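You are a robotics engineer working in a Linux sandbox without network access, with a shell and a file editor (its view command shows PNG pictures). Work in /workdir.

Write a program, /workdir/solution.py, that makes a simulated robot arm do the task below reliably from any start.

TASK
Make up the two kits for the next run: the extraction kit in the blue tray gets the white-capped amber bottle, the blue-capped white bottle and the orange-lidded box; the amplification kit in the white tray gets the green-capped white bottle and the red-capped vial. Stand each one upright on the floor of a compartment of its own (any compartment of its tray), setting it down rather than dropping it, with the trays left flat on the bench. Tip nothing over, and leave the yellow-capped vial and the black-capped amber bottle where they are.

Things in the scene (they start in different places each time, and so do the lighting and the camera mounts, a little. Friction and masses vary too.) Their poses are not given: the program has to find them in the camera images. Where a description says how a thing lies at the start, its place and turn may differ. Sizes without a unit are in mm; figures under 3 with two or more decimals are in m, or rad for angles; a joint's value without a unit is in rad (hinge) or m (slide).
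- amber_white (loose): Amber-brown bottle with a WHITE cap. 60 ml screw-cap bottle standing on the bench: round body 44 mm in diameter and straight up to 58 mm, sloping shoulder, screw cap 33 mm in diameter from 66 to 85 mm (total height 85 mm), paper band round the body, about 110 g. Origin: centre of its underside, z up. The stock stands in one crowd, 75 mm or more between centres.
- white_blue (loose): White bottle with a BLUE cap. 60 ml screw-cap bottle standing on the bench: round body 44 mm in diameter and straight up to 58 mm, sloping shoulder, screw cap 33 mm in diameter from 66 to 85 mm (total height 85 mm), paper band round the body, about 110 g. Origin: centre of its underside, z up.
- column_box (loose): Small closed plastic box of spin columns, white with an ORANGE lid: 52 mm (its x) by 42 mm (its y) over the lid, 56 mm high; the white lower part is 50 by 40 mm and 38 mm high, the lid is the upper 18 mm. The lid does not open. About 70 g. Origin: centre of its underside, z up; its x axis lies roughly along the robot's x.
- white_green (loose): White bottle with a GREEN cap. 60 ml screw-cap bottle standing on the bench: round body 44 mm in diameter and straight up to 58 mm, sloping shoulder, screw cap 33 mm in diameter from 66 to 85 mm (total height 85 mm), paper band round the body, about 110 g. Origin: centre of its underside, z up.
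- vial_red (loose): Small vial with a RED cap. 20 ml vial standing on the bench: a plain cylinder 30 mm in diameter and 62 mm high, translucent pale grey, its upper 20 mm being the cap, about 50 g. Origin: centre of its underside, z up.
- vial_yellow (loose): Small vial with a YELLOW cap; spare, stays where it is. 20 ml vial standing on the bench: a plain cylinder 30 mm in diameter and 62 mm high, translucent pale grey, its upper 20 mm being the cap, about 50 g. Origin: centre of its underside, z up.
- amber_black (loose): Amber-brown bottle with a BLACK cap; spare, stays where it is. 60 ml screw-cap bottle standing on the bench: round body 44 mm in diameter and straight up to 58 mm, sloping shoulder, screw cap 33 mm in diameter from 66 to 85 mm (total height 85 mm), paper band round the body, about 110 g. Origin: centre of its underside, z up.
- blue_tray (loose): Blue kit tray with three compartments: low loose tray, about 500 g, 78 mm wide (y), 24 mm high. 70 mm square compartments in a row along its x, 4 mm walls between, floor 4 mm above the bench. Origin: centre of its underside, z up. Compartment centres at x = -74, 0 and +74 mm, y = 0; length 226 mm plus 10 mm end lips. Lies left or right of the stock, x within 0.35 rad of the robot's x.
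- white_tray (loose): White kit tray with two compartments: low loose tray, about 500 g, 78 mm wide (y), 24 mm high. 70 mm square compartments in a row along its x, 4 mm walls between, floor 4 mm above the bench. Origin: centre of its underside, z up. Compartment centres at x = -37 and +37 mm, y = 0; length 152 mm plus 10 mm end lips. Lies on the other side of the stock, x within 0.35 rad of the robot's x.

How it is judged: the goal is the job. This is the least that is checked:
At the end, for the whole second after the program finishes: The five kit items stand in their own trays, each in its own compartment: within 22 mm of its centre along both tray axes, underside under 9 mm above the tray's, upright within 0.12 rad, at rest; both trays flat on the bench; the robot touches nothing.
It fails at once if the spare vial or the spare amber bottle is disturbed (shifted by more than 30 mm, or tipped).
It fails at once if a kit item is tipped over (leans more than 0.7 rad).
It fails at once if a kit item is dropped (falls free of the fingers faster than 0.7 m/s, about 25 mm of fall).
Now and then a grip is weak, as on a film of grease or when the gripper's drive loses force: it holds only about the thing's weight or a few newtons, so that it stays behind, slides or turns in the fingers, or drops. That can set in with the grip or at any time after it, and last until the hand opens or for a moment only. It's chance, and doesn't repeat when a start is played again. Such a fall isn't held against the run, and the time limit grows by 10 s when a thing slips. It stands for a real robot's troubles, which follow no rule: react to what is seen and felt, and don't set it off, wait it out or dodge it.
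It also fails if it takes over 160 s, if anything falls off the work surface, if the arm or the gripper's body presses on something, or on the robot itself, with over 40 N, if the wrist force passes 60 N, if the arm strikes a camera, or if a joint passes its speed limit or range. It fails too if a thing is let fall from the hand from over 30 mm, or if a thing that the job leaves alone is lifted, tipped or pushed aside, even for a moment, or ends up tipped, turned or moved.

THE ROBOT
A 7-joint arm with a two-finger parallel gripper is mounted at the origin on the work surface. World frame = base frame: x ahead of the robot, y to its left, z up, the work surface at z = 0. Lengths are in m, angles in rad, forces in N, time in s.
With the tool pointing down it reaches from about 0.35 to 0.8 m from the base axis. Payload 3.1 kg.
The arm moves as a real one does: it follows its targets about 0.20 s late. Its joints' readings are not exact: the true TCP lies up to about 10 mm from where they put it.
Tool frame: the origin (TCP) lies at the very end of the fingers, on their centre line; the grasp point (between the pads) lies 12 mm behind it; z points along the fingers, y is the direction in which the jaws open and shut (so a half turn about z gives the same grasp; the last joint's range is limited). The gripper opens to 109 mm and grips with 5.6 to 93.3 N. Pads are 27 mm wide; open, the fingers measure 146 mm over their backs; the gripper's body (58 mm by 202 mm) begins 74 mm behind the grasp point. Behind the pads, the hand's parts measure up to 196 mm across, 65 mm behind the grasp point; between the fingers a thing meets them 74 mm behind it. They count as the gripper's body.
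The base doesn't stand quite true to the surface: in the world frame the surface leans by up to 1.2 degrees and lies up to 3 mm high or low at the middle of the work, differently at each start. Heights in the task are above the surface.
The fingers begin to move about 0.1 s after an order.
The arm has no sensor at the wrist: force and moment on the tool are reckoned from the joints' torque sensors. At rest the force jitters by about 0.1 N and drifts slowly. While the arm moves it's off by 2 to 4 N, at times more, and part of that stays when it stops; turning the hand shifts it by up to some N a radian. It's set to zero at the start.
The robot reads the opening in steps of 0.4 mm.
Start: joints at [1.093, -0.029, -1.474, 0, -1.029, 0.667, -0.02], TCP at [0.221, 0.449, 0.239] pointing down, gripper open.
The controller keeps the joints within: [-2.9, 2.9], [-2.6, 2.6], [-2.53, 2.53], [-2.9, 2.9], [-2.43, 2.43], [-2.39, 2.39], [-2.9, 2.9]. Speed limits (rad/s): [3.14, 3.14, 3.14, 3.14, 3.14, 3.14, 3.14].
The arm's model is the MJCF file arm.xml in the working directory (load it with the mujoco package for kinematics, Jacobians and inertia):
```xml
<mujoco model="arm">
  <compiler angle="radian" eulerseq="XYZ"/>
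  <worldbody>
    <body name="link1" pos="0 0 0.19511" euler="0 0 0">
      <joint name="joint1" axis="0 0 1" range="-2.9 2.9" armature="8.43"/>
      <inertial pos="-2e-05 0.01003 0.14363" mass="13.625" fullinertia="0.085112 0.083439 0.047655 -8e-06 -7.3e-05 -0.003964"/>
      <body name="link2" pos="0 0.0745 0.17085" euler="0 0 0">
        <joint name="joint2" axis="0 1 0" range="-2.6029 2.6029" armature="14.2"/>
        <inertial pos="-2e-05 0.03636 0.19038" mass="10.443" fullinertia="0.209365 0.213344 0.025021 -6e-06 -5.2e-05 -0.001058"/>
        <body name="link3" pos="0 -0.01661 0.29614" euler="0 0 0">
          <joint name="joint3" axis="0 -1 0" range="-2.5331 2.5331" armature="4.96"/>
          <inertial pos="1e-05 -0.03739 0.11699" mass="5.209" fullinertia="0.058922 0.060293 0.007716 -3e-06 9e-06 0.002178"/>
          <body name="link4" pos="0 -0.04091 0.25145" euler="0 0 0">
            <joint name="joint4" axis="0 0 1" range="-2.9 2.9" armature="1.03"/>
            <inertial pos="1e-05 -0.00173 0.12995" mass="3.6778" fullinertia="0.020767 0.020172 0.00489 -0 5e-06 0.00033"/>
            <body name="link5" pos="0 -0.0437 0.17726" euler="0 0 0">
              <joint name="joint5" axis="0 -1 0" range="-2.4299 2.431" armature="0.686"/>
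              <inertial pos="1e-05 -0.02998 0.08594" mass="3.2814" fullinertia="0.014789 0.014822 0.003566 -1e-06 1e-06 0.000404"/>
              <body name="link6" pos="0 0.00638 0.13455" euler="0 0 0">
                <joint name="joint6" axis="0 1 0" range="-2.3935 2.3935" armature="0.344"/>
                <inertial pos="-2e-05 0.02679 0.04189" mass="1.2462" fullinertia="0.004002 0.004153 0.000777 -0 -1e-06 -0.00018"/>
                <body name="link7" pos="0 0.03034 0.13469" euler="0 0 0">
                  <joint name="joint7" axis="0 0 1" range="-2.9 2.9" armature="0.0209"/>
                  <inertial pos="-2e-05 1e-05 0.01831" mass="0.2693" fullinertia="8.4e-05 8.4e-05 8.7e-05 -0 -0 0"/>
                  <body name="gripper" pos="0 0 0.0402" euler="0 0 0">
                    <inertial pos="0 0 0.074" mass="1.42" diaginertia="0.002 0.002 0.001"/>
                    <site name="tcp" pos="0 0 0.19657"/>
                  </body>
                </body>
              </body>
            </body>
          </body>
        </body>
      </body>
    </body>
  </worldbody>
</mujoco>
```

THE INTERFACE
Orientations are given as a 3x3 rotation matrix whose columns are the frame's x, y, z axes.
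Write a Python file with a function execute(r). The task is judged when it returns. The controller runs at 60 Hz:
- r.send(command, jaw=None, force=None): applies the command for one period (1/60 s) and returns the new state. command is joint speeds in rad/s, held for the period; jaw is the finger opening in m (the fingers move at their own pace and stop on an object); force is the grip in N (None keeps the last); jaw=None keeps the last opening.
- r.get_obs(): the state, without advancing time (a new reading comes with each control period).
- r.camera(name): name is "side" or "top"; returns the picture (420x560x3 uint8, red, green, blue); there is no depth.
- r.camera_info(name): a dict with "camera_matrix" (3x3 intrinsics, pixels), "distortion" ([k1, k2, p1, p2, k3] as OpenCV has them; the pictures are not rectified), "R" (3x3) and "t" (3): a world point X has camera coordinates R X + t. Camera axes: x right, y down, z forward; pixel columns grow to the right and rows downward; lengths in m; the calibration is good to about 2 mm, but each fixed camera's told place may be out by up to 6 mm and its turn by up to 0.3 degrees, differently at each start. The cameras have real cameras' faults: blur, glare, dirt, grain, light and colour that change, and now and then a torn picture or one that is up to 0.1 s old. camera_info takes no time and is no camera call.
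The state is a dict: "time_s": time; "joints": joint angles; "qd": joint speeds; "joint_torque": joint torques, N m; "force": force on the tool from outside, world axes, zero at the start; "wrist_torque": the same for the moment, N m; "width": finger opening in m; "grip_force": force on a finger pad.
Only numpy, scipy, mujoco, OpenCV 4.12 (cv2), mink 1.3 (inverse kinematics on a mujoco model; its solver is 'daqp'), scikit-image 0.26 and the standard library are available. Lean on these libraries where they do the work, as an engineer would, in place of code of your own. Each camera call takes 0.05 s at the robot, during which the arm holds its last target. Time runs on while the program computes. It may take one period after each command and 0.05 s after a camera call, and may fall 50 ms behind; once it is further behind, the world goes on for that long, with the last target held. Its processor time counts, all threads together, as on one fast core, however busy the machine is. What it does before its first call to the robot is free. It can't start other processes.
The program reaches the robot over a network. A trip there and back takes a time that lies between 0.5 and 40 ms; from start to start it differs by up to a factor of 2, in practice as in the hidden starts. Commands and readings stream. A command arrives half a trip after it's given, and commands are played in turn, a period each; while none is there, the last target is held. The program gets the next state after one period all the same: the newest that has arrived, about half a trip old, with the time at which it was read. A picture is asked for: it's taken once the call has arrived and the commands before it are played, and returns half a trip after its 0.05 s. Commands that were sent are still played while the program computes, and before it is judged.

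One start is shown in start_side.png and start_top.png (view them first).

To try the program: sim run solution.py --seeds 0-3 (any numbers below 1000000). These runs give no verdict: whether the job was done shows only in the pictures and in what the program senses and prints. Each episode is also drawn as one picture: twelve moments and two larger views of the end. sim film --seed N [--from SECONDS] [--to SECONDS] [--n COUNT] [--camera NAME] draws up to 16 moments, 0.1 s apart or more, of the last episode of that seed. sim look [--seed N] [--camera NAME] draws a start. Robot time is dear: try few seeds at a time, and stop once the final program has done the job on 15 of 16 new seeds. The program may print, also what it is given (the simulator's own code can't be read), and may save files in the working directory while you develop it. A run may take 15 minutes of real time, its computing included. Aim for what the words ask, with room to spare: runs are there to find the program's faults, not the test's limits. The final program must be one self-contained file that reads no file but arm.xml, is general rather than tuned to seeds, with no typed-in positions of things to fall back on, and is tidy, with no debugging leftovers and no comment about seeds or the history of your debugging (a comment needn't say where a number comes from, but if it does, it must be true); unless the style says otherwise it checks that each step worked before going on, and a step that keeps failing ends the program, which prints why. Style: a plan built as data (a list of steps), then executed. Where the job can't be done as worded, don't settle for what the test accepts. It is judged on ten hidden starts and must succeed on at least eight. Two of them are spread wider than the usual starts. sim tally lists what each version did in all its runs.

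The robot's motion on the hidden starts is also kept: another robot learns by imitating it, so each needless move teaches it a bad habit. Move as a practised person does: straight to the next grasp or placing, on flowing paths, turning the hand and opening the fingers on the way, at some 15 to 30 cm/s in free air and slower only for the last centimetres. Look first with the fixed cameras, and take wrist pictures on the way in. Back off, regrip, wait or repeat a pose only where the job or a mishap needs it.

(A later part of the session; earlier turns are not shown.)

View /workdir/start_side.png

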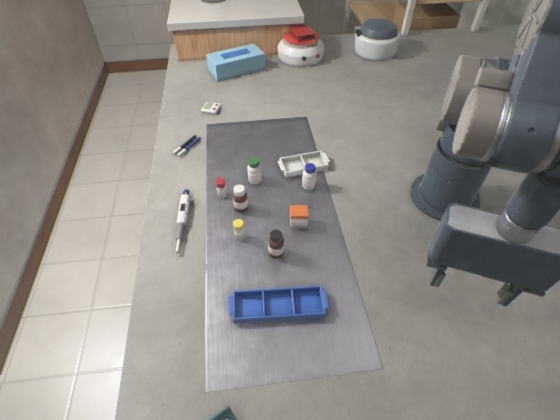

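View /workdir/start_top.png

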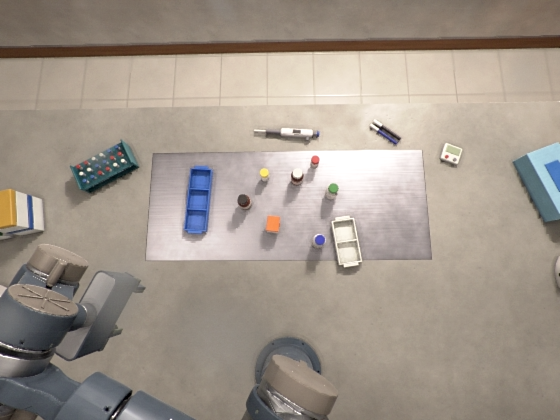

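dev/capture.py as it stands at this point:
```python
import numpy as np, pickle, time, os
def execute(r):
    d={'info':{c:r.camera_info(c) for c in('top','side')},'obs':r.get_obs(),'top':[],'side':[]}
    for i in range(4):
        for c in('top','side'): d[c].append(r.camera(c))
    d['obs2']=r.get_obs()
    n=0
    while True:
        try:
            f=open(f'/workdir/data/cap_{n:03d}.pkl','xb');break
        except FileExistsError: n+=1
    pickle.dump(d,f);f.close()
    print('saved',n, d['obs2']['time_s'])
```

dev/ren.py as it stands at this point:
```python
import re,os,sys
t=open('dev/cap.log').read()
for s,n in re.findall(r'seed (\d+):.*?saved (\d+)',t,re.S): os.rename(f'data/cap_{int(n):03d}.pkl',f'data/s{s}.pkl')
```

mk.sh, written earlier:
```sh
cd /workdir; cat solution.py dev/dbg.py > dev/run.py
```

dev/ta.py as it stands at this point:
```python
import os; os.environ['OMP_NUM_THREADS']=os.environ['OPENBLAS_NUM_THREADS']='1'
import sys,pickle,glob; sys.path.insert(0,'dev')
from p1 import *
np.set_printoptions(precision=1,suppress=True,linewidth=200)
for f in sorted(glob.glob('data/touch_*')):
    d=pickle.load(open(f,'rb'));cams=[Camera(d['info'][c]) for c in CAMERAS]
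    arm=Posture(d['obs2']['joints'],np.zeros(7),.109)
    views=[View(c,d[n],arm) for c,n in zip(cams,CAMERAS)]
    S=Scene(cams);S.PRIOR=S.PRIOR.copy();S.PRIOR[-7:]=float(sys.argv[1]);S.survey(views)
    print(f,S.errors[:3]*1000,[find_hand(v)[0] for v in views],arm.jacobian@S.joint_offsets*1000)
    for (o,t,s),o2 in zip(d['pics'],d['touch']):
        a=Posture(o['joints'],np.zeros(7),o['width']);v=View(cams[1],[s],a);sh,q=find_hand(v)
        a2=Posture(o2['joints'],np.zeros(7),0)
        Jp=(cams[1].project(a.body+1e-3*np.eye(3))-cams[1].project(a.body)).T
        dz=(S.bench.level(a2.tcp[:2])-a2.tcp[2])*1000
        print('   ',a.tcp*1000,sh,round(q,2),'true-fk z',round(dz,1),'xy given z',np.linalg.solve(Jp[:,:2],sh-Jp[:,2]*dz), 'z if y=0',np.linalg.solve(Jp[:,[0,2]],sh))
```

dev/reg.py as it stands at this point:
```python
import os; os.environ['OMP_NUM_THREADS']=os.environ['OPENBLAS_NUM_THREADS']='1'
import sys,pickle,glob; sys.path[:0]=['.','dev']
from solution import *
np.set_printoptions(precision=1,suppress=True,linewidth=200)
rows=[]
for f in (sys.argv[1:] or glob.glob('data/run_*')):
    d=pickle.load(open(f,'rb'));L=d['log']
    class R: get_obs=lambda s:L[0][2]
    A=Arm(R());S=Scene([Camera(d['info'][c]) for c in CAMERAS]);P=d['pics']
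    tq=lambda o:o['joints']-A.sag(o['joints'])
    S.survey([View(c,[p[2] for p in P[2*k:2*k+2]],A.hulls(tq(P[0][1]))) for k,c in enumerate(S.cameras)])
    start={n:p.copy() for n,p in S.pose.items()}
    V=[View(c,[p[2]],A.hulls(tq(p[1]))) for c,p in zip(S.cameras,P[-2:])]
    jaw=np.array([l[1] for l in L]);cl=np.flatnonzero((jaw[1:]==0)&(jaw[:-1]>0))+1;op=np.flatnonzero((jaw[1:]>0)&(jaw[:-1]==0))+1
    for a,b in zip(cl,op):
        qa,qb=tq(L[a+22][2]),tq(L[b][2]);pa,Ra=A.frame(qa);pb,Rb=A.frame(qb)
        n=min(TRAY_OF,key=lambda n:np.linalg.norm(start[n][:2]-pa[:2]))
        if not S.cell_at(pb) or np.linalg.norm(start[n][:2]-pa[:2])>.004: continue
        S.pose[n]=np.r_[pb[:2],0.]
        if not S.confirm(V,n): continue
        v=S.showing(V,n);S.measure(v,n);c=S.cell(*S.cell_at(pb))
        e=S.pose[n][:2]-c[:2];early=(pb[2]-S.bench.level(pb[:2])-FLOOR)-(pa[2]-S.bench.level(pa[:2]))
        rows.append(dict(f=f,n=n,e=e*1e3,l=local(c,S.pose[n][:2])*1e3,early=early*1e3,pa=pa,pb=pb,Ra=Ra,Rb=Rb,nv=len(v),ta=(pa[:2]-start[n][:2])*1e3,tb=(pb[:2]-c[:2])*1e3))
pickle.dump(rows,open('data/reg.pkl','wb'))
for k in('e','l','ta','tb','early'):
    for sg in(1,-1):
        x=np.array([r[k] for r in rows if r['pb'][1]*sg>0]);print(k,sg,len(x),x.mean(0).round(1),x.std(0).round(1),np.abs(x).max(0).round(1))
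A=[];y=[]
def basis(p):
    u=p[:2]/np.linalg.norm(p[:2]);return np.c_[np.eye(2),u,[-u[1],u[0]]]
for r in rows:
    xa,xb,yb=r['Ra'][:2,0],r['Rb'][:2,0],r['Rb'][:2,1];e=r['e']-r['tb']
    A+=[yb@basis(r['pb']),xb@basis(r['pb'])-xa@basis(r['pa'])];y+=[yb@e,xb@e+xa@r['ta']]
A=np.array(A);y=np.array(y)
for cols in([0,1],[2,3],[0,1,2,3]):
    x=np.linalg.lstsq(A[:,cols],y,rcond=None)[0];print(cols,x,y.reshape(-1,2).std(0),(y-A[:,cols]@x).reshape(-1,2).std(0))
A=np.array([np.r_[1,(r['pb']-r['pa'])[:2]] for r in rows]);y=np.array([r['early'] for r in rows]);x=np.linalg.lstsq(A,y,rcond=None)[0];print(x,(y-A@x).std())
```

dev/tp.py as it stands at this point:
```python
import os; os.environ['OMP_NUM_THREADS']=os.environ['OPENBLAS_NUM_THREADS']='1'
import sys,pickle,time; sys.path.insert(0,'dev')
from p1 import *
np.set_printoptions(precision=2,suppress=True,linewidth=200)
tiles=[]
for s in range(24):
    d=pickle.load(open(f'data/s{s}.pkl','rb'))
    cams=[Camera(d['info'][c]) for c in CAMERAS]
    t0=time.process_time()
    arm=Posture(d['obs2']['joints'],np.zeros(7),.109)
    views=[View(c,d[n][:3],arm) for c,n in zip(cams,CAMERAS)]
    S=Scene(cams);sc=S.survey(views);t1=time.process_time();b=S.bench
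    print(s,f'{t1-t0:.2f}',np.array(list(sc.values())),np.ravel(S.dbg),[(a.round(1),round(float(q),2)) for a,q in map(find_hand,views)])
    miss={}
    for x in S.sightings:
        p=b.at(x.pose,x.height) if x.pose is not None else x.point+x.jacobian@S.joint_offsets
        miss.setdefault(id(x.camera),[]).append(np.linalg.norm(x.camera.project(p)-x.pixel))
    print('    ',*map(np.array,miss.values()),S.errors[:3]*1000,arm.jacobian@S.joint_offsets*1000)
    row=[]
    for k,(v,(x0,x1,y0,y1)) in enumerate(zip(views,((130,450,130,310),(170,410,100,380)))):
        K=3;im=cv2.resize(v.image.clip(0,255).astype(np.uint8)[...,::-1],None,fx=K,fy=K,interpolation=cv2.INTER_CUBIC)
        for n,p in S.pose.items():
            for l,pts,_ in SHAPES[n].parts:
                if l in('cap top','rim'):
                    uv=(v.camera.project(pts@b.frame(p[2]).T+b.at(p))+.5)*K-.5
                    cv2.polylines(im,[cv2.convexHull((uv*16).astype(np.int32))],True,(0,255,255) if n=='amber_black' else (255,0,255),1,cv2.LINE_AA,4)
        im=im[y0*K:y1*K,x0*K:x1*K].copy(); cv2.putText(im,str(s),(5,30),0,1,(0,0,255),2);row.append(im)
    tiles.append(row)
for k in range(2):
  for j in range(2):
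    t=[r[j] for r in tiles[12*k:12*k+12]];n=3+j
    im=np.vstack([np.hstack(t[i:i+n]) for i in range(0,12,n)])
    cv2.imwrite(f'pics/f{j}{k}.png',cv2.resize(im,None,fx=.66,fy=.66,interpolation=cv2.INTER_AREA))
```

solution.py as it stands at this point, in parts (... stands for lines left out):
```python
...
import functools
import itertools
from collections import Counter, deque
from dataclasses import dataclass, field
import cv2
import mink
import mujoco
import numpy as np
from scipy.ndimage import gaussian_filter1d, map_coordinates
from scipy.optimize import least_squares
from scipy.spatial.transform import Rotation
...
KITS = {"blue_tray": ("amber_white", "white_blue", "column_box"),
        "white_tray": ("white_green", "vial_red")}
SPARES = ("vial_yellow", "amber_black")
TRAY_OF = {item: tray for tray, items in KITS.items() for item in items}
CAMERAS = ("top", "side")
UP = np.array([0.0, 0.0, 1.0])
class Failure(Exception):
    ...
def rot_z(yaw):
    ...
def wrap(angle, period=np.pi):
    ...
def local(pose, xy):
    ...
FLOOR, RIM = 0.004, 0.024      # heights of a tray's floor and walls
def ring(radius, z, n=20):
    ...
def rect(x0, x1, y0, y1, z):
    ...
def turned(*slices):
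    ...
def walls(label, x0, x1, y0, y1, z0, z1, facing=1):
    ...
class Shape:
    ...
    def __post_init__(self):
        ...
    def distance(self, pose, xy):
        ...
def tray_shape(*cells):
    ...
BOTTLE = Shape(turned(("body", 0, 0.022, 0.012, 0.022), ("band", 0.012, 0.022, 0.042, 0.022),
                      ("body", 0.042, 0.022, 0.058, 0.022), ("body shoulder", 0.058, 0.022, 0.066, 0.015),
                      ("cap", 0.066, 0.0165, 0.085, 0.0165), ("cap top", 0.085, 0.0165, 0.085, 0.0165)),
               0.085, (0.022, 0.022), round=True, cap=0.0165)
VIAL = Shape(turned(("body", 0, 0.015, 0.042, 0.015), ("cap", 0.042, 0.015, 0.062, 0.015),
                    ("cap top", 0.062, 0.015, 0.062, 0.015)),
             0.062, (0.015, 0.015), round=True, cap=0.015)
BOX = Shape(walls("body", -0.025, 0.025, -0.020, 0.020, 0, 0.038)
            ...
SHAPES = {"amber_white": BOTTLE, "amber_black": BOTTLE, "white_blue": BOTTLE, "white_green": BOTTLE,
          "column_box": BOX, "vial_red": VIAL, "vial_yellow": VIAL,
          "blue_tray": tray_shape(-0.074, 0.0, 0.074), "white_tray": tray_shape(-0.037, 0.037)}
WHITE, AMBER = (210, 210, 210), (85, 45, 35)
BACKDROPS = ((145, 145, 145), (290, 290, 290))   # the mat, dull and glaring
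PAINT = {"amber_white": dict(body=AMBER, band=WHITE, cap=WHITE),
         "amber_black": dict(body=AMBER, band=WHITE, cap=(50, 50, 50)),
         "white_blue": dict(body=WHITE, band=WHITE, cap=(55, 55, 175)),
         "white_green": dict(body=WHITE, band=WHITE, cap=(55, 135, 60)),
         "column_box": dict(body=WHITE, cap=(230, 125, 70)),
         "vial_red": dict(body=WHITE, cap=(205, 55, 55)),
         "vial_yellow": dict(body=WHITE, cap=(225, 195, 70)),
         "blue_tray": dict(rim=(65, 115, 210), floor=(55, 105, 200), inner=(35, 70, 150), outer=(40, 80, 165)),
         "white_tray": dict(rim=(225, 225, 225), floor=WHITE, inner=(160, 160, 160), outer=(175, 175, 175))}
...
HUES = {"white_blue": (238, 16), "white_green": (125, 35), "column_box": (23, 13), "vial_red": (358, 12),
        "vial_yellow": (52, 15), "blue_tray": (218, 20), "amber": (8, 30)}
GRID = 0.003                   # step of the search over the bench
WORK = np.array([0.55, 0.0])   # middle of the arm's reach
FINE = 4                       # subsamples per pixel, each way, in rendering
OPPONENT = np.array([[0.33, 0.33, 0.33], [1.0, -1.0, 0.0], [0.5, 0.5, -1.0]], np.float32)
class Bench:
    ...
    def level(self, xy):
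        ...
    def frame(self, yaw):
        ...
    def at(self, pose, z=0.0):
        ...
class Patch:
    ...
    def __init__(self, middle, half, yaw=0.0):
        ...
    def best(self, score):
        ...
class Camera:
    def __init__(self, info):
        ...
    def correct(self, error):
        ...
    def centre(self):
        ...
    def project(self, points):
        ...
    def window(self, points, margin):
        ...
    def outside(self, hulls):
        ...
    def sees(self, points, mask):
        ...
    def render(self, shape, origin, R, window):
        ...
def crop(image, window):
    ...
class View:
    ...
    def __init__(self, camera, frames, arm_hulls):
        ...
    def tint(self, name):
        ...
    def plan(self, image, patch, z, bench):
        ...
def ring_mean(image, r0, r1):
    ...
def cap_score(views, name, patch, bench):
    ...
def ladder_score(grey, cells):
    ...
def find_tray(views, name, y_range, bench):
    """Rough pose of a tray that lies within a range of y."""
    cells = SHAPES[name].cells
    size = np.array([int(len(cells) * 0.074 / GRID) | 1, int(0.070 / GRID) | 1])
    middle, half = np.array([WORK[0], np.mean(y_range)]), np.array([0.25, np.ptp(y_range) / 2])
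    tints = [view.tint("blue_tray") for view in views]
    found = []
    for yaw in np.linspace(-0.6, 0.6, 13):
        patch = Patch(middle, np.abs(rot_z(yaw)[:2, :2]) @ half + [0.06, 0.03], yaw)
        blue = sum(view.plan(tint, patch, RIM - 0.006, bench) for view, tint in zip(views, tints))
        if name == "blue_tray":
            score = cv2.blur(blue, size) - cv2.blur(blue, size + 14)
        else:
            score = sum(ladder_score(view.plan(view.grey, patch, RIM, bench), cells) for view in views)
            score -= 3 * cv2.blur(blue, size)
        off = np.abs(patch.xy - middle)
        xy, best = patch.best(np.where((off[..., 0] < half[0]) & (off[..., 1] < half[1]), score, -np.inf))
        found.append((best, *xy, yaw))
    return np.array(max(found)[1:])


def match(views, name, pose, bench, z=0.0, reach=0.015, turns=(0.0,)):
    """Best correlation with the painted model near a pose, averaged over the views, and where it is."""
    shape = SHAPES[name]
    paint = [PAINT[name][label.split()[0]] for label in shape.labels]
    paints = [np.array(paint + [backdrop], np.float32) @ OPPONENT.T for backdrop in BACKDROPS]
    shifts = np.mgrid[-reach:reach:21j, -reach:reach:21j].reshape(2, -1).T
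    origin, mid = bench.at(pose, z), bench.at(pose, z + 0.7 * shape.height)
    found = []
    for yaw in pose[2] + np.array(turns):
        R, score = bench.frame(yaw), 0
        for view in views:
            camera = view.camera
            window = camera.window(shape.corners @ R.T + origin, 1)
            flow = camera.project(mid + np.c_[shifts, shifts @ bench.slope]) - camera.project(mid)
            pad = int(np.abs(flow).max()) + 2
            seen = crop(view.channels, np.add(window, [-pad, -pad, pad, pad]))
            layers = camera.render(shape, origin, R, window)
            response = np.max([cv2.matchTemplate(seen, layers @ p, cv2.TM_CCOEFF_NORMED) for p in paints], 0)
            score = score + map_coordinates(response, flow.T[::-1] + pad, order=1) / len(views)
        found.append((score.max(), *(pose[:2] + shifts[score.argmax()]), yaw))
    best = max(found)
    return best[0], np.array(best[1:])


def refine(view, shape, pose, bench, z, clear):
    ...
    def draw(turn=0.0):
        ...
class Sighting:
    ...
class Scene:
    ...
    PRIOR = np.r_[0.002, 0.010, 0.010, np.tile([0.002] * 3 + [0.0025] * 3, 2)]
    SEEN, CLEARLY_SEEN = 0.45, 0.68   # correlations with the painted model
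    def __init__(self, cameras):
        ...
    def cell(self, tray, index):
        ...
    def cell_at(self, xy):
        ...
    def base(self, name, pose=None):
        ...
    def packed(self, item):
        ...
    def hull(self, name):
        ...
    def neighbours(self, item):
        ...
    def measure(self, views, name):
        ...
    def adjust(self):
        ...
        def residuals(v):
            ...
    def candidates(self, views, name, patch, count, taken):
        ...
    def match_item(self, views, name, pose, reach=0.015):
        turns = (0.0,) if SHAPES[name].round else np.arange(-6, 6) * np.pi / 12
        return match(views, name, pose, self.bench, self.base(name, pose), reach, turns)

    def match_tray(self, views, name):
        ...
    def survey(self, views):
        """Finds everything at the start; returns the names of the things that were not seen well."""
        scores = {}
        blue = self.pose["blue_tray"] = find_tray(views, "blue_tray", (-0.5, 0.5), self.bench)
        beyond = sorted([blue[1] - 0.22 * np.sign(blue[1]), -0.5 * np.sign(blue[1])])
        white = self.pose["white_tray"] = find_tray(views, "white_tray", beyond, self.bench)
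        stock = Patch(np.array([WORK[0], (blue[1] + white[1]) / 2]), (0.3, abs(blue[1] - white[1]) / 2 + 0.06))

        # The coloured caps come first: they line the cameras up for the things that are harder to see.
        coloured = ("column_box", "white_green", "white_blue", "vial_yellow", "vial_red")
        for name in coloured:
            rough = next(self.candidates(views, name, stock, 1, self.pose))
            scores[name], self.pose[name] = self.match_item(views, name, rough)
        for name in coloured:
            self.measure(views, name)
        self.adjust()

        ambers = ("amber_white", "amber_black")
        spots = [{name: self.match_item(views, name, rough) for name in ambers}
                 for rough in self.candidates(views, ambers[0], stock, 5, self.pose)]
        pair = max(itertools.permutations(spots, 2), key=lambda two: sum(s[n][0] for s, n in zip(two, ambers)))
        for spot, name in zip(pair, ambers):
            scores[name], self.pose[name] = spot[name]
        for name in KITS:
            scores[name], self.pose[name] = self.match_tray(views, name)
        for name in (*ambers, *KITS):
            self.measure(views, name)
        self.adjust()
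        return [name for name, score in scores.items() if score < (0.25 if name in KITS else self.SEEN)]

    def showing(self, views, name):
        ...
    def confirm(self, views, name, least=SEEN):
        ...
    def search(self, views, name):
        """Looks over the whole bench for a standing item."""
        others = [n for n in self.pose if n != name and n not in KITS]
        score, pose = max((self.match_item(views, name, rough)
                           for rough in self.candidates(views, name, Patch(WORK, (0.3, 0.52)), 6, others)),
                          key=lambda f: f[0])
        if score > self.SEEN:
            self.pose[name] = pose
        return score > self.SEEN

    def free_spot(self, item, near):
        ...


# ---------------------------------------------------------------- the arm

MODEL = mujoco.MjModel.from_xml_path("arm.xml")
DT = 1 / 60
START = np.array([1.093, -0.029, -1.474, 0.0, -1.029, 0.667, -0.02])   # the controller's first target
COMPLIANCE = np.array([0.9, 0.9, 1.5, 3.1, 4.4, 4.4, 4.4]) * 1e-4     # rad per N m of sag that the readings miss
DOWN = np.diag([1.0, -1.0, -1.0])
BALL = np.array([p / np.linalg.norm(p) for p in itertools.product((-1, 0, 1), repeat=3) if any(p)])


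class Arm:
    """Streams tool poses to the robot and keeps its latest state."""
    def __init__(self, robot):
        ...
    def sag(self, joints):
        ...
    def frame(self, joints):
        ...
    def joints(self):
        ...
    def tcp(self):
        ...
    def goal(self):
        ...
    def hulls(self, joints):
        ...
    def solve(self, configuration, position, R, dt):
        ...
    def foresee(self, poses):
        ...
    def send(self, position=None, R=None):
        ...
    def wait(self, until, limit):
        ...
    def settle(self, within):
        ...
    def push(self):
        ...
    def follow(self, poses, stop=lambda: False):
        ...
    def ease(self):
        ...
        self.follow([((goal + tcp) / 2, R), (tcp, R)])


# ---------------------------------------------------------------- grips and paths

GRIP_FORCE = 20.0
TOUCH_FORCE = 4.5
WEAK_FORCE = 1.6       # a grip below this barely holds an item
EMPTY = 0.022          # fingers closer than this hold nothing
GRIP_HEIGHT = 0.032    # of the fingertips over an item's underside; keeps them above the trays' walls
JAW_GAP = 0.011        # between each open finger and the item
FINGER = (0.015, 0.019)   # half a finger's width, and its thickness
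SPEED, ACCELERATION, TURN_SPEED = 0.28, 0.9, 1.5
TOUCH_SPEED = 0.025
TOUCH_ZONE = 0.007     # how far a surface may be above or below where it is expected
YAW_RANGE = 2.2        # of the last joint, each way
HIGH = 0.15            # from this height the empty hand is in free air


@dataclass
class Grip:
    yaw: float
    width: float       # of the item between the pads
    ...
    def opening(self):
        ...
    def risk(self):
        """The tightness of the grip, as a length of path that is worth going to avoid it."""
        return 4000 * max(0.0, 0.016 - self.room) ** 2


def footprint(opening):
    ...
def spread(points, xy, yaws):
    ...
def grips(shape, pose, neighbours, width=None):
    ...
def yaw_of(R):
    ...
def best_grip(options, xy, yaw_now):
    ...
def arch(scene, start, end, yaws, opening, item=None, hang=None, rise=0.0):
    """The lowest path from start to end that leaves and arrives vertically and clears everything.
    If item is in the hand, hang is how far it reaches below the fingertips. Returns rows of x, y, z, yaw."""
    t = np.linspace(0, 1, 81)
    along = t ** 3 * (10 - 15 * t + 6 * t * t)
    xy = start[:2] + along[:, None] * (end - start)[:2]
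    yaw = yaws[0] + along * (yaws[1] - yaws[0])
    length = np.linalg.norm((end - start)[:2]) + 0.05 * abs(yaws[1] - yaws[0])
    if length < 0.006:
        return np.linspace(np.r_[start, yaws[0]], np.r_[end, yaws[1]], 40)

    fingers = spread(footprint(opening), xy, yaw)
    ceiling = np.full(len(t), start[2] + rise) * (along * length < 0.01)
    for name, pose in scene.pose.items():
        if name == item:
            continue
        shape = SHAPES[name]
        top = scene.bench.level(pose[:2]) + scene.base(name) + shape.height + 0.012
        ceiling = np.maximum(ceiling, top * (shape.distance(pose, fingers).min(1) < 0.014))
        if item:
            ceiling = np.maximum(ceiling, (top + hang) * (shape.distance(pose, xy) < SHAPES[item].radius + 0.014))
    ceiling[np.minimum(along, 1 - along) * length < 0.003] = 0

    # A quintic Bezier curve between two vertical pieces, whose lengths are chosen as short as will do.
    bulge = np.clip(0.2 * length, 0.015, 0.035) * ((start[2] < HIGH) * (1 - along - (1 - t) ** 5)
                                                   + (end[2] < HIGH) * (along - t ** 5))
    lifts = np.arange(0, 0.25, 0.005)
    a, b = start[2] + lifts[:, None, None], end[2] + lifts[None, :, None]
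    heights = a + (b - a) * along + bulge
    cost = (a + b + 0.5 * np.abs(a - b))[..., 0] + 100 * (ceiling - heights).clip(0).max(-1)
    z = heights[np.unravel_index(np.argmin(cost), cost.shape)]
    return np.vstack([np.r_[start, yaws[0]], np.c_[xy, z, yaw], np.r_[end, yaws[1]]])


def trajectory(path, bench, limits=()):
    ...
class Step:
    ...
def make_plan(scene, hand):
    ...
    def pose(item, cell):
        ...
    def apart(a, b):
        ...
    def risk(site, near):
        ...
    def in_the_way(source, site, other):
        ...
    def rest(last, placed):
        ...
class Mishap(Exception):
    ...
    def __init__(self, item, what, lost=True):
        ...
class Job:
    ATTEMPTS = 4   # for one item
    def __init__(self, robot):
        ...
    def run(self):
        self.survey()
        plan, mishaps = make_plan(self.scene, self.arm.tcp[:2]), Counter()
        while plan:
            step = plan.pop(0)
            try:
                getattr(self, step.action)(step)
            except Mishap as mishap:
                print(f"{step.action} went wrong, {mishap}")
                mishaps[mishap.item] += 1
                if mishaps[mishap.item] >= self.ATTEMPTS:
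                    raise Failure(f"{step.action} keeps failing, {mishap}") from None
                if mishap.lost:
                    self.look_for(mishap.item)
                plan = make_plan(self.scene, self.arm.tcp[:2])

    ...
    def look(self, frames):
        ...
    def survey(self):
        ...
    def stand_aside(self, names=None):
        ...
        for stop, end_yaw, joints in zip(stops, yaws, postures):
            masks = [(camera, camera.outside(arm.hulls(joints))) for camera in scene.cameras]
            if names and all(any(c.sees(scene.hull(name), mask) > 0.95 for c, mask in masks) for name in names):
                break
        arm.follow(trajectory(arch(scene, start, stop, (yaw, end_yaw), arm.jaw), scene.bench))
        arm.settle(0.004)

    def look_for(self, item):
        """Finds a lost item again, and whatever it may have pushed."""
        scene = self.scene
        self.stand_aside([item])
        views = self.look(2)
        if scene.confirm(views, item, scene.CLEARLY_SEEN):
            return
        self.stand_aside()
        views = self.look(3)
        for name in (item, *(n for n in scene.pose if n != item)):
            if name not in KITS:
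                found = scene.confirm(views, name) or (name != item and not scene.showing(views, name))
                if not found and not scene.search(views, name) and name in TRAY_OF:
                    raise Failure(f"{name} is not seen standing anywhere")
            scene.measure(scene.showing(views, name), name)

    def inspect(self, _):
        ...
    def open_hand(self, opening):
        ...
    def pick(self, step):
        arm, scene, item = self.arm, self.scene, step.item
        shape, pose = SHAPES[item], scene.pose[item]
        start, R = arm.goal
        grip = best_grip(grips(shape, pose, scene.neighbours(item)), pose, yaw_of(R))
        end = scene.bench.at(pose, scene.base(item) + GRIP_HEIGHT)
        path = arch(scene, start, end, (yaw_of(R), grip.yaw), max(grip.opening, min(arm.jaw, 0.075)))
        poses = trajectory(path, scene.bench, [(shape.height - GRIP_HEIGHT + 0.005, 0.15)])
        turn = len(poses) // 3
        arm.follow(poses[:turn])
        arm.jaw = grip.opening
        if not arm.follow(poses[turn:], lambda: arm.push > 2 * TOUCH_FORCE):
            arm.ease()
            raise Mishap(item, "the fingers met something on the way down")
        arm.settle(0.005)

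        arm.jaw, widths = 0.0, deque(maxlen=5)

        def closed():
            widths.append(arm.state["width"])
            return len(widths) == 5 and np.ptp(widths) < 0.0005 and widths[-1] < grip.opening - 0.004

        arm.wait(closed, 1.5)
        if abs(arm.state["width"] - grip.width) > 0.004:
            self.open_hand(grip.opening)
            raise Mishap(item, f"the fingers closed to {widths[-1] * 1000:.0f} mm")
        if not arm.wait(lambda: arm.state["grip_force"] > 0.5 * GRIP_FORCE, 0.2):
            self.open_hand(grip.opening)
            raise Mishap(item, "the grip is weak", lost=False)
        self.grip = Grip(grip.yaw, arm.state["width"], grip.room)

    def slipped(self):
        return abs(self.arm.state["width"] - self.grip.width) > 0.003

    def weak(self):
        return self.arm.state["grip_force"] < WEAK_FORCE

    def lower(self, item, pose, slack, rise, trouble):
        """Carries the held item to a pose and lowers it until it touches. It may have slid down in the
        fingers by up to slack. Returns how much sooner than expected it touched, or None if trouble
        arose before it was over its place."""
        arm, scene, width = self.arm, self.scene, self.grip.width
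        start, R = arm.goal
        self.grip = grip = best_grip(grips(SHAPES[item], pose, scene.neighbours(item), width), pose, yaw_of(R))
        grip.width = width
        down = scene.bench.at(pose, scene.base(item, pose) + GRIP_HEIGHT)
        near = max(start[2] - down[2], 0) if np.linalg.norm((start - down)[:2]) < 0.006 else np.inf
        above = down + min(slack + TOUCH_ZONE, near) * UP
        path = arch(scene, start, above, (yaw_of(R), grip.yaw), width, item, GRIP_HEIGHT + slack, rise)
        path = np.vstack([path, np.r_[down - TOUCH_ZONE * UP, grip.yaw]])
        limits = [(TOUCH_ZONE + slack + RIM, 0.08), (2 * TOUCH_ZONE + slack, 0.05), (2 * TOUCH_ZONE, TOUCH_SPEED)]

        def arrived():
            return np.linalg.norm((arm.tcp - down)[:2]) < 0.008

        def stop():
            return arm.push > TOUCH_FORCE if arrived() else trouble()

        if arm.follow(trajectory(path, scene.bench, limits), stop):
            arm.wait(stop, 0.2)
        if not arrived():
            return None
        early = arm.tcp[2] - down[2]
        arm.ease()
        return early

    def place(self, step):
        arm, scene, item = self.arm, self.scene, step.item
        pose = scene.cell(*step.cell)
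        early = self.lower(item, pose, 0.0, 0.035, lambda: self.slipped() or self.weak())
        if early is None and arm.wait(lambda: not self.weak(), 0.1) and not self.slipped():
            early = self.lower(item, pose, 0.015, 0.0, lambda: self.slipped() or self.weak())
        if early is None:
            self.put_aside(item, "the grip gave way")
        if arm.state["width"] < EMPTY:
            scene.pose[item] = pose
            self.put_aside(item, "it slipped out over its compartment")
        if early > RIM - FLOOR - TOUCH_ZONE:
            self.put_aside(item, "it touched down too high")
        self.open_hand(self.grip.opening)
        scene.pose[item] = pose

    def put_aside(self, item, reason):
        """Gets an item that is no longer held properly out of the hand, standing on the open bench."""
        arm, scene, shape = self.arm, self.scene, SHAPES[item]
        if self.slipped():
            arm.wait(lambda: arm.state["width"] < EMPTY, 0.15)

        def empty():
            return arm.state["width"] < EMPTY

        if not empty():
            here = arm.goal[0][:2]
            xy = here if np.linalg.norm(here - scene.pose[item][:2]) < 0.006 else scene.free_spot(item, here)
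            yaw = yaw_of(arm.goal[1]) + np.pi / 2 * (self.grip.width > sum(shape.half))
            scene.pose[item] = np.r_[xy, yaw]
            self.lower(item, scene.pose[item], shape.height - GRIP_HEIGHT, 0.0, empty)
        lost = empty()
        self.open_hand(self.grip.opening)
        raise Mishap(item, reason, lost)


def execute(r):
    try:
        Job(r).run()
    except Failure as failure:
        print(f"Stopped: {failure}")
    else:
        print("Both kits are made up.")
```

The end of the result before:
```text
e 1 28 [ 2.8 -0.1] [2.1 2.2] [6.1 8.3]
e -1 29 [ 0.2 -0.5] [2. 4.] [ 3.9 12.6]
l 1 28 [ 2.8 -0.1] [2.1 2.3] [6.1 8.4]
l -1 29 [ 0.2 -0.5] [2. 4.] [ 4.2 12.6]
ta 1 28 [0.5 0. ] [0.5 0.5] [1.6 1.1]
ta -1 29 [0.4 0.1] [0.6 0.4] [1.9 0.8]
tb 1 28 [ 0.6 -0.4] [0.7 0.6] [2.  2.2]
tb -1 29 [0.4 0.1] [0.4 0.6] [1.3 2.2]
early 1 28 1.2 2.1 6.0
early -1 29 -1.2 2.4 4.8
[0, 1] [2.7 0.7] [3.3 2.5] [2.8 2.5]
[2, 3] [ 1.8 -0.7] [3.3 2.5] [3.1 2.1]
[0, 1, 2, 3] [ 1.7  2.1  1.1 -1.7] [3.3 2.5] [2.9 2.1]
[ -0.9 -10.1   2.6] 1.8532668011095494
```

```bash
cd /workdir; python - <<'E'
s=open('solution.py').read()
def rep(a,b):
    global s
    assert s.count(a)==1,(s.count(a),a); s=s.replace(a,b)
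def between(a,b,new):
    global s
    i=s.index(a);j=s.index(b,i); s=s[:i]+new+s[j:]
rep("[0.9, 0.9, 1.5, 3.1, 4.4, 4.4, 4.4]","[0.7, 0.7, 1.2, 2.5, 3.5, 3.5, 3.5]")
rep("GRIP_HEIGHT = 0.032","GRIP_HEIGHT = 0.033")
rep("WEAK_FORCE = 1.6       # a grip below this barely holds an item\n","")
rep('''self.arm.state["grip_force"] < WEAK_FORCE''','''self.arm.state["grip_force"] < 0.75 * GRIP_FORCE''')
rep('''arm.wait(lambda: arm.state["grip_force"] > 0.5 * GRIP_FORCE, 0.2)''','''arm.wait(lambda: not self.weak(), 0.2)''')
rep("def match(views, name, pose, bench, z=0.0, reach=0.015, turns=(0.0,)):","def match(views, name, pose, bench, z=0.0, reach=0.015, turns=(0.0,), backdrops=BACKDROPS):")
rep("for backdrop in BACKDROPS]","for backdrop in backdrops]")
rep('''        return match(views, name, pose, self.bench, self.base(name, pose), reach, turns)
''','''        cell = self.cell_at(pose)
        floors = [np.add(PAINT[cell[0]]["floor"], backdrop) / 2 for backdrop in BACKDROPS] if cell else []
        return match(views, name, pose, self.bench, self.base(name, pose), reach, turns, [*BACKDROPS, *floors])
''')
rep('''        return 4000 * max(0.0, 0.016 - self.room) ** 2''','''        return 4000 * max(0.0, 0.016 - self.room) ** 2 + 2 * max(0.0, self.width - 0.044)''')
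rep("np.array([WORK[0], np.mean(y_range)]), np.array([0.25, np.ptp(y_range) / 2])","np.array([WORK[0], np.mean(y_range)]), np.array([0.28, np.ptp(y_range) / 2])")
rep('''(-0.5, 0.5), self.bench)''','''(-SPAN, SPAN), self.bench)''')
rep("-0.5 * np.sign(blue[1])","-SPAN * np.sign(blue[1])")
rep("Patch(WORK, (0.3, 0.52))","Patch(WORK, (0.3, SPAN))")
rep("FINE = 4 ","SPAN = 0.55                    # how far to each side of it things are looked for\nFINE = 4 ")
rep("score < (0.25 if name in KITS else self.SEEN)]","score < (0.2 if name in KITS else 0.35)]")
rep("self.look_for(mishap.item)","self.look_for(mishap.item, thorough=mishaps[mishap.item] > 1)")
between('    def look_for','        self.stand_aside()\n','''    def look_for(self, item, thorough):
        """Finds a lost item again: where it was last, or else anywhere, with whatever it may have pushed."""
        scene = self.scene
        if not thorough:
            self.stand_aside([item])
            if scene.confirm(self.look(2), item, scene.CLEARLY_SEEN):
                return
''')
between('    def slipped(self)','def execute','''    def weak(self):
        return self.arm.state["grip_force"] < 0.75 * GRIP_FORCE

    def slipped(self):
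        return abs(self.arm.state["width"] - self.grip.width) > 0.003

    def empty(self):
        return self.arm.state["width"] < EMPTY

    def lower(self, item, pose, slack, rise, trouble):
        """Carries the held item to a pose and lowers it until it touches. It may have slid down in the
        fingers by up to slack. Returns how much sooner than expected it touched, or None if trouble
        arose before it was over its place."""
        arm, scene, shape, width = self.arm, self.scene, SHAPES[item], self.grip.width
        start, R = arm.goal
        grip = best_grip(grips(shape, pose, scene.neighbours(item), width), pose, yaw_of(R))
        self.grip = Grip(grip.yaw, width, grip.room)
        down = scene.bench.at(pose, scene.base(item, pose) + GRIP_HEIGHT)
        above = down + (slack + TOUCH_ZONE) * UP
        if np.linalg.norm((start - down)[:2]) < SAME_PLACE:
            above[2] = min(above[2], start[2])
        path = arch(scene, start, above, (yaw_of(R), grip.yaw), width, item, GRIP_HEIGHT + slack, rise)
        path = np.vstack([path, np.r_[down - TOUCH_ZONE * UP, grip.yaw]])
        limits = [(TOUCH_ZONE + slack + RIM, 0.08), (2 * TOUCH_ZONE + slack, 0.04), (2 * TOUCH_ZONE, TOUCH_SPEED)]

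        def arrived():
            return np.linalg.norm((arm.tcp - down)[:2]) < 0.008

        def stop():
            return arm.push > TOUCH_FORCE if arrived() else trouble()

        if arm.follow(trajectory(path, scene.bench, limits), stop):
            arm.wait(stop, 0.2)
        if not arrived():
            return None
        early = arm.tcp[2] - down[2]
        arm.ease()
        scene.pose[item] = np.r_[pose[:2], grip.yaw + np.pi / 2 * (width > sum(shape.half))]
        return early

    def place(self, step):
        arm, scene, item = self.arm, self.scene, step.item
        source, cell = scene.pose[item], scene.cell(*step.cell)

        def near(pose, distance):
            return np.linalg.norm(arm.goal[0][:2] - pose[:2]) < distance

        def trouble():
            """A weak grip ends the trip, unless the compartment is already the nearest place to set down."""
            return self.slipped() or (self.weak() and not near(cell, 0.04))

        def weak_at_lift():
            return self.weak() and near(source, SAME_PLACE)

        early = self.lower(item, cell, 0.0, 0.035, trouble)
        if early is None and not weak_at_lift() and arm.wait(lambda: not self.weak(), 0.15) and not self.slipped():
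            early = self.lower(item, cell, 0.015, 0.0, trouble)
        if early is None:
            self.put_aside(item, "the grip gave way", source if near(source, SAME_PLACE) else None)
        if self.empty():
            self.put_aside(item, "it slipped out over its compartment")
        if early > RIM - FLOOR - TOUCH_ZONE and not self.slipped():
            self.put_aside(item, "it touched down too high", doubt=True)
        self.open_hand(self.grip.opening)

    def put_aside(self, item, reason, source=None, doubt=False):
        """Gets an item that is no longer held properly out of the hand: back onto its source if that is
        given, or else onto the nearest open bench."""
        arm, scene, shape = self.arm, self.scene, SHAPES[item]
        if self.slipped():
            arm.wait(self.empty, 0.15)
        if not self.empty():
            here, R = arm.goal
            yaw = yaw_of(R) + np.pi / 2 * (self.grip.width > sum(shape.half))
            spot = np.r_[scene.free_spot(item, here[:2]), yaw] if source is None else source
            self.lower(item, spot, shape.height - GRIP_HEIGHT, 0.0, self.empty)
        lost = doubt or self.empty()
        self.open_hand(self.grip.opening)
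        raise Mishap(item, reason, lost)


''')
rep("    if length < 0.006:","    if length < SAME_PLACE:")
rep("HIGH = 0.15 ","SAME_PLACE = 0.006\nHIGH = 0.15 ")
open('solution.py','w').write(s)
E
sh dev/mk.sh
cat > dev/fin.py <<'E'
import os; os.environ['OMP_NUM_THREADS']=os.environ['OPENBLAS_NUM_THREADS']='1'
import sys,pickle,glob; sys.path[:0]=['.','dev']
from solution import *
np.set_printoptions(precision=2,suppress=True,linewidth=200)
rows=pickle.load(open('data/reg.pkl','rb'));pos={};neg={}
for f in sorted({r['f'] for r in rows}):
    d=pickle.load(open(f,'rb'));L=d['log']
    class R: get_obs=lambda s:L[0][2]
    A=Arm(R());S=Scene([Camera(d['info'][c]) for c in CAMERAS]);P=d['pics']
    V0=[View(c,[p[2] for p in P[2*k:2*k+2]],A.hulls(P[0][1]['joints'])) for k,c in enumerate(S.cameras)];S.survey(V0)
    V=[View(c,[p[2]],A.hulls(p[1]['joints'])) for c,p in zip(S.cameras,P[-2:])]
    for r in rows:
        if r['f']!=f: continue
        n=r['n'];S.pose[n]=np.r_[r['pb'][:2],0]
        pos.setdefault(n,[]).append(max(S.match_item([v],n,S.pose[n],.02)[0] for v in S.showing(V,n)))
        neg.setdefault(n,[]).append(max(S.match_item([v],n,S.pose[n],.02)[0] for v in V0))
for n in pos: print(n,np.sort(pos[n]),np.sort(neg[n]))
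E
python dev/fin.py; sim run dev/capture.py --seeds 100-147 > dev/cap.log; python dev/ren.py; tail -1 dev/cap.log
```

```bash
cd /workdir; cat > dev/tp.py <<'E'
import os; os.environ['OMP_NUM_THREADS']=os.environ['OPENBLAS_NUM_THREADS']='1'
import sys,pickle,time; sys.path[:0]=['.','dev']
import solution; from solution import *
np.set_printoptions(precision=2,suppress=True,linewidth=200)
tiles=[];seeds=list(map(int,sys.argv[1:]))
for s in seeds:
    d=pickle.load(open(f'data/s{s}.pkl','rb'))
    class R: get_obs=lambda s:d['obs']
    A=Arm(R());res=[]
    for fr in (slice(2,4),slice(0,2)):
        cams=[Camera(d['info'][c]) for c in CAMERAS]
        views=[View(c,d[n][fr],A.hulls(A.joints)) for c,n in zip(cams,CAMERAS)]
        S=Scene(cams);un=S.survey(views);b=S.bench;res.append(np.array([S.pose[n] for n in SHAPES]))
    sc=np.array([(S.match_tray(views,n) if n in KITS else S.match_item(views,n,S.pose[n]))[0] for n in SHAPES])
    sw=sc[0]+sc[1]-S.match_item(views,'amber_white',S.pose['amber_black'])[0]-S.match_item(views,'amber_black',S.pose['amber_white'])[0]
    miss=[np.linalg.norm(x.camera.project(b.at(x.pose,x.height))-x.pixel) for x in S.sightings]
    df=res[0]-res[1]
    print(s,un,sc,f'swap {sw:.2f} n {len(miss)} miss {max(miss):.1f}@{np.argmax(miss)} rep {np.abs(df[:,:2]).max()*1e3:.1f} {np.abs(wrap(df[:,2])).max():.2f} slope',b.slope*1e3)
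    row=[]
    for k,(v,(x0,x1,y0,y1)) in enumerate(zip(views,((130,450,130,310),(170,410,100,380)))):
        K=3;im=cv2.resize(v.image.clip(0,255).astype(np.uint8)[...,::-1],None,fx=K,fy=K,interpolation=cv2.INTER_CUBIC)
        for n,p in S.pose.items():
            for l,pts,_ in SHAPES[n].parts:
                if l in('cap top','rim'):
                    uv=(v.camera.project(pts@b.frame(p[2]).T+b.at(p))+.5)*K-.5
                    cv2.polylines(im,[cv2.convexHull((uv*16).astype(np.int32))],True,(0,255,255) if n=='amber_black' else (255,0,255),1,cv2.LINE_AA,4)
        im=im[y0*K:y1*K,x0*K:x1*K].copy(); cv2.putText(im,str(s),(5,30),0,1,(0,0,255),2);row.append(im)
    tiles.append(row)
for j in range(2):
    t=[r[j] for r in tiles];n=3+j;t+=[t[0]*0]*(-len(t)%n)
    im=np.vstack([np.hstack(t[i:i+n]) for i in range(0,len(t),n)])
    cv2.imwrite(f'pics/f{j}_{seeds[0]}.png',cv2.resize(im,None,fx=.66,fy=.66,interpolation=cv2.INTER_AREA))
E
for a in 100 112 124 136; do python dev/tp.py $(seq $a $((a+11))) > dev/tp$a.log & done; wait; cat dev/tp1*.log
```

```text
vial_red [0.77 0.78 0.79 0.79 0.81 0.82 0.84 0.86 0.86 0.87 0.9 ] [0.24 0.26 0.27 0.28 0.29 0.3  0.31 0.32 0.32 0.35 0.37]
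white_green [0.58 0.65 0.66 0.69 0.7  0.73 0.73 0.75 0.78 0.81 0.81 0.89] [0.36 0.37 0.42 0.43 0.45 0.46 0.46 0.49 0.49 0.52 0.52 0.63]
amber_white [0.67 0.69 0.69 0.7  0.74 0.76 0.76 0.77 0.8  0.81] [0.18 0.19 0.22 0.22 0.23 0.23 0.26 0.31 0.34 0.43]
column_box [0.81 0.82 0.83 0.84 0.85 0.85 0.86 0.87 0.87 0.88 0.88 0.88] [0.16 0.17 0.18 0.2  0.21 0.32 0.32 0.33 0.37 0.38 0.41 0.52]
white_blue [0.56 0.6  0.62 0.68 0.69 0.7  0.73 0.74 0.74 0.74 0.75 0.77] [0.22 0.25 0.27 0.28 0.28 0.3  0.31 0.32 0.36 0.37 0.4  0.4 ]
48 run
```

```text
100 [] [0.84 0.81 0.8  0.84 0.89 0.9  0.79 0.86 0.74] swap 0.90 n 18 miss 0.4@17 rep 0.4 0.01 slope [-15.04  -5.05]
101 [] [0.77 0.85 0.78 0.82 0.82 0.85 0.64 0.72 0.65] swap 0.62 n 18 miss 0.5@2 rep 0.4 0.00 slope [ 16.11 -14.22]
102 [] [0.71 0.39 0.72 0.61 0.53 0.35 0.57 0.79 0.29] swap 0.18 n 16 miss 5.8@13 rep 236.0 1.37 slope [ -5.52 -25.47]
103 [] [0.82 0.87 0.87 0.79 0.91 0.88 0.79 0.84 0.61] swap 1.11 n 18 miss 0.6@16 rep 0.1 0.01 slope [4.48 1.63]
104 [] [0.8  0.86 0.74 0.7  0.79 0.79 0.7  0.81 0.56] swap 0.71 n 18 miss 2.6@7 rep 0.7 0.01 slope [-19.91   0.15]
105 [] [0.76 0.85 0.79 0.76 0.79 0.86 0.82 0.82 0.76] swap 0.91 n 18 miss 0.5@1 rep 1.1 0.74 slope [-13.62  -5.14]
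106 [] [0.84 0.78 0.81 0.76 0.92 0.9  0.85 0.88 0.8 ] swap 1.09 n 18 miss 0.4@14 rep 0.3 0.01 slope [ 9.43 -0.06]
107 [] [0.82 0.88 0.66 0.73 0.83 0.85 0.82 0.81 0.63] swap 0.84 n 18 miss 0.4@1 rep 0.2 0.00 slope [ -5.8  -18.04]
108 [] [0.76 0.86 0.7  0.76 0.88 0.84 0.74 0.85 0.43] swap 0.86 n 18 miss 0.6@5 rep 0.2 0.00 slope [11.14  8.76]
109 [] [0.8  0.88 0.71 0.73 0.74 0.82 0.62 0.83 0.53] swap 0.80 n 18 miss 1.1@17 rep 2.9 0.01 slope [  9.04 -21.39]
110 [] [0.72 0.73 0.7  0.71 0.64 0.78 0.72 0.62 0.59] swap 0.64 n 18 miss 1.0@14 rep 0.2 0.00 slope [ 7.81 -7.85]
111 [] [0.76 0.76 0.72 0.71 0.79 0.8  0.73 0.8  0.52] swap 0.83 n 18 miss 1.9@16 rep 0.1 0.00 slope [14.78 -9.04]
112 [] [0.74 0.8  0.75 0.58 0.86 0.84 0.69 0.82 0.71] swap 0.70 n 18 miss 0.9@14 rep 0.2 0.00 slope [  7.76 -10.23]
113 [] [0.74 0.86 0.78 0.79 0.89 0.88 0.69 0.78 0.73] swap 0.90 n 18 miss 0.6@13 rep 0.2 0.00 slope [-14.6    1.08]
114 [] [0.83 0.74 0.81 0.78 0.86 0.87 0.73 0.83 0.46] swap 1.10 n 18 miss 0.9@12 rep 0.1 0.00 slope [  9.93 -16.17]
115 [] [0.78 0.71 0.65 0.67 0.8  0.86 0.7  0.77 0.81] swap 0.62 n 18 miss 0.9@13 rep 0.5 0.03 slope [-2.16 -5.7 ]
116 [] [0.86 0.86 0.81 0.9  0.9  0.85 0.86 0.89 0.58] swap 1.13 n 18 miss 0.8@17 rep 0.2 0.00 slope [13.93  8.94]
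117 [] [0.72 0.85 0.76 0.67 0.76 0.74 0.77 0.79 0.55] swap 0.56 n 18 miss 0.7@16 rep 0.2 0.00 slope [-2.41 11.6 ]
118 [] [0.79 0.89 0.9  0.8  0.86 0.89 0.82 0.86 0.65] swap 0.98 n 18 miss 1.0@17 rep 0.1 0.01 slope [ 1.75 12.69]
119 [] [0.77 0.83 0.79 0.63 0.79 0.88 0.72 0.88 0.51] swap 0.85 n 18 miss 3.2@17 rep 0.2 0.00 slope [9.32 4.93]
120 [] [0.81 0.8  0.69 0.84 0.82 0.88 0.81 0.84 0.67] swap 0.85 n 18 miss 0.7@13 rep 0.2 0.01 slope [ -5.68 -14.92]
121 [] [0.79 0.81 0.73 0.69 0.8  0.82 0.77 0.86 0.78] swap 1.00 n 18 miss 0.7@11 rep 0.2 0.00 slope [0.63 5.19]
122 [] [0.73 0.77 0.78 0.79 0.78 0.72 0.7  0.77 0.83] swap 0.54 n 18 miss 0.7@14 rep 0.1 0.00 slope [  5.65 -16.17]
123 [] [0.68 0.8  0.83 0.67 0.88 0.86 0.76 0.82 0.78] swap 0.58 n 18 miss 0.4@2 rep 0.4 0.01 slope [-9.37 10.51]
124 [] [0.79 0.79 0.71 0.67 0.56 0.68 0.72 0.78 0.56] swap 0.56 n 18 miss 0.6@1 rep 1.2 0.00 slope [-19.38   7.91]
125 [] [0.89 0.89 0.82 0.86 0.94 0.89 0.87 0.86 0.8 ] swap 1.06 n 18 miss 0.5@16 rep 0.3 0.00 slope [15.42 -0.99]
126 [] [0.75 0.86 0.85 0.77 0.81 0.88 0.79 0.85 0.65] swap 0.70 n 18 miss 0.7@16 rep 0.2 0.01 slope [ -1.03 -11.27]
127 [] [0.75 0.83 0.73 0.69 0.81 0.79 0.78 0.84 0.52] swap 0.56 n 18 miss 0.5@11 rep 0.2 0.00 slope [10.8   2.34]
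128 [] [0.81 0.85 0.78 0.72 0.78 0.83 0.8  0.9  0.72] swap 0.90 n 18 miss 0.4@10 rep 0.5 0.00 slope [ 5.65 -3.39]
129 [] [0.75 0.68 0.79 0.66 0.79 0.85 0.76 0.73 0.52] swap 0.71 n 18 miss 3.3@16 rep 0.5 0.01 slope [26.54  6.87]
130 [] [0.85 0.88 0.84 0.85 0.86 0.88 0.77 0.89 0.55] swap 1.08 n 18 miss 0.7@16 rep 0.3 0.00 slope [5.88 6.25]
131 [] [0.79 0.83 0.8  0.77 0.85 0.85 0.76 0.83 0.71] swap 0.90 n 18 miss 0.4@16 rep 0.1 0.00 slope [-3.38 -9.46]
132 [] [0.86 0.87 0.8  0.77 0.88 0.89 0.81 0.92 0.79] swap 0.98 n 18 miss 0.4@11 rep 0.6 0.00 slope [  8.44 -13.87]
133 [] [0.84 0.83 0.87 0.78 0.89 0.89 0.85 0.85 0.55] swap 1.12 n 18 miss 0.6@1 rep 0.6 0.01 slope [ 6.17 -6.91]
134 [] [0.42 0.8  0.58 0.66 0.73 0.72 0.62 0.64 0.62] swap 0.25 n 18 miss 1.3@10 rep 348.7 0.00 slope [-7.6  -0.86]
135 [] [0.83 0.85 0.84 0.79 0.93 0.92 0.87 0.85 0.82] swap 1.21 n 18 miss 0.5@14 rep 0.1 0.00 slope [  3.21 -24.21]
136 [] [0.85 0.88 0.86 0.89 0.93 0.88 0.86 0.9  0.48] swap 1.01 n 18 miss 1.5@17 rep 0.3 0.00 slope [ 0.75 11.23]
137 [] [0.75 0.86 0.7  0.71 0.8  0.83 0.66 0.92 0.7 ] swap 0.57 n 18 miss 0.4@10 rep 0.1 0.00 slope [ 0.54 -2.91]
138 [] [0.86 0.79 0.75 0.76 0.89 0.84 0.84 0.85 0.42] swap 1.09 n 18 miss 1.1@17 rep 0.7 0.00 slope [ -7.55 -12.74]
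139 [] [0.73 0.76 0.74 0.73 0.8  0.88 0.78 0.85 0.78] swap 0.85 n 18 miss 0.4@11 rep 0.3 0.00 slope [-8.04  0.65]
140 [] [0.71 0.77 0.74 0.74 0.81 0.83 0.75 0.76 0.6 ] swap 0.56 n 18 miss 0.5@11 rep 0.2 0.01 slope [-4.41 -9.88]
141 [] [0.83 0.87 0.76 0.84 0.94 0.92 0.82 0.84 0.44] swap 1.06 n 18 miss 0.7@16 rep 0.3 0.00 slope [5.75 0.41]
142 [] [0.9  0.89 0.85 0.86 0.91 0.87 0.85 0.69 0.61] swap 1.10 n 18 miss 0.4@16 rep 0.1 0.00 slope [-2.64  9.39]
143 [] [0.65 0.76 0.82 0.78 0.76 0.72 0.63 0.74 0.58] swap 0.37 n 18 miss 2.0@9 rep 0.3 0.00 slope [0.67 1.78]
144 [] [0.82 0.83 0.8  0.8  0.87 0.85 0.81 0.87 0.85] swap 0.94 n 18 miss 0.8@13 rep 0.1 0.01 slope [ 6.56 -2.03]
145 [] [0.84 0.8  0.89 0.85 0.92 0.88 0.85 0.86 0.47] swap 1.01 n 18 miss 3.2@16 rep 0.7 0.00 slope [ 3.1  -6.44]
146 [] [0.81 0.72 0.78 0.71 0.87 0.84 0.73 0.91 0.52] swap 0.92 n 18 miss 0.8@16 rep 0.1 0.00 slope [ -5.4  -10.13]
147 [] [0.69 0.82 0.66 0.64 0.71 0.77 0.68 0.83 0.36] swap 0.40 n 18 miss 0.6@16 rep 0.7 0.01 slope [ 3.58 -2.03]
```

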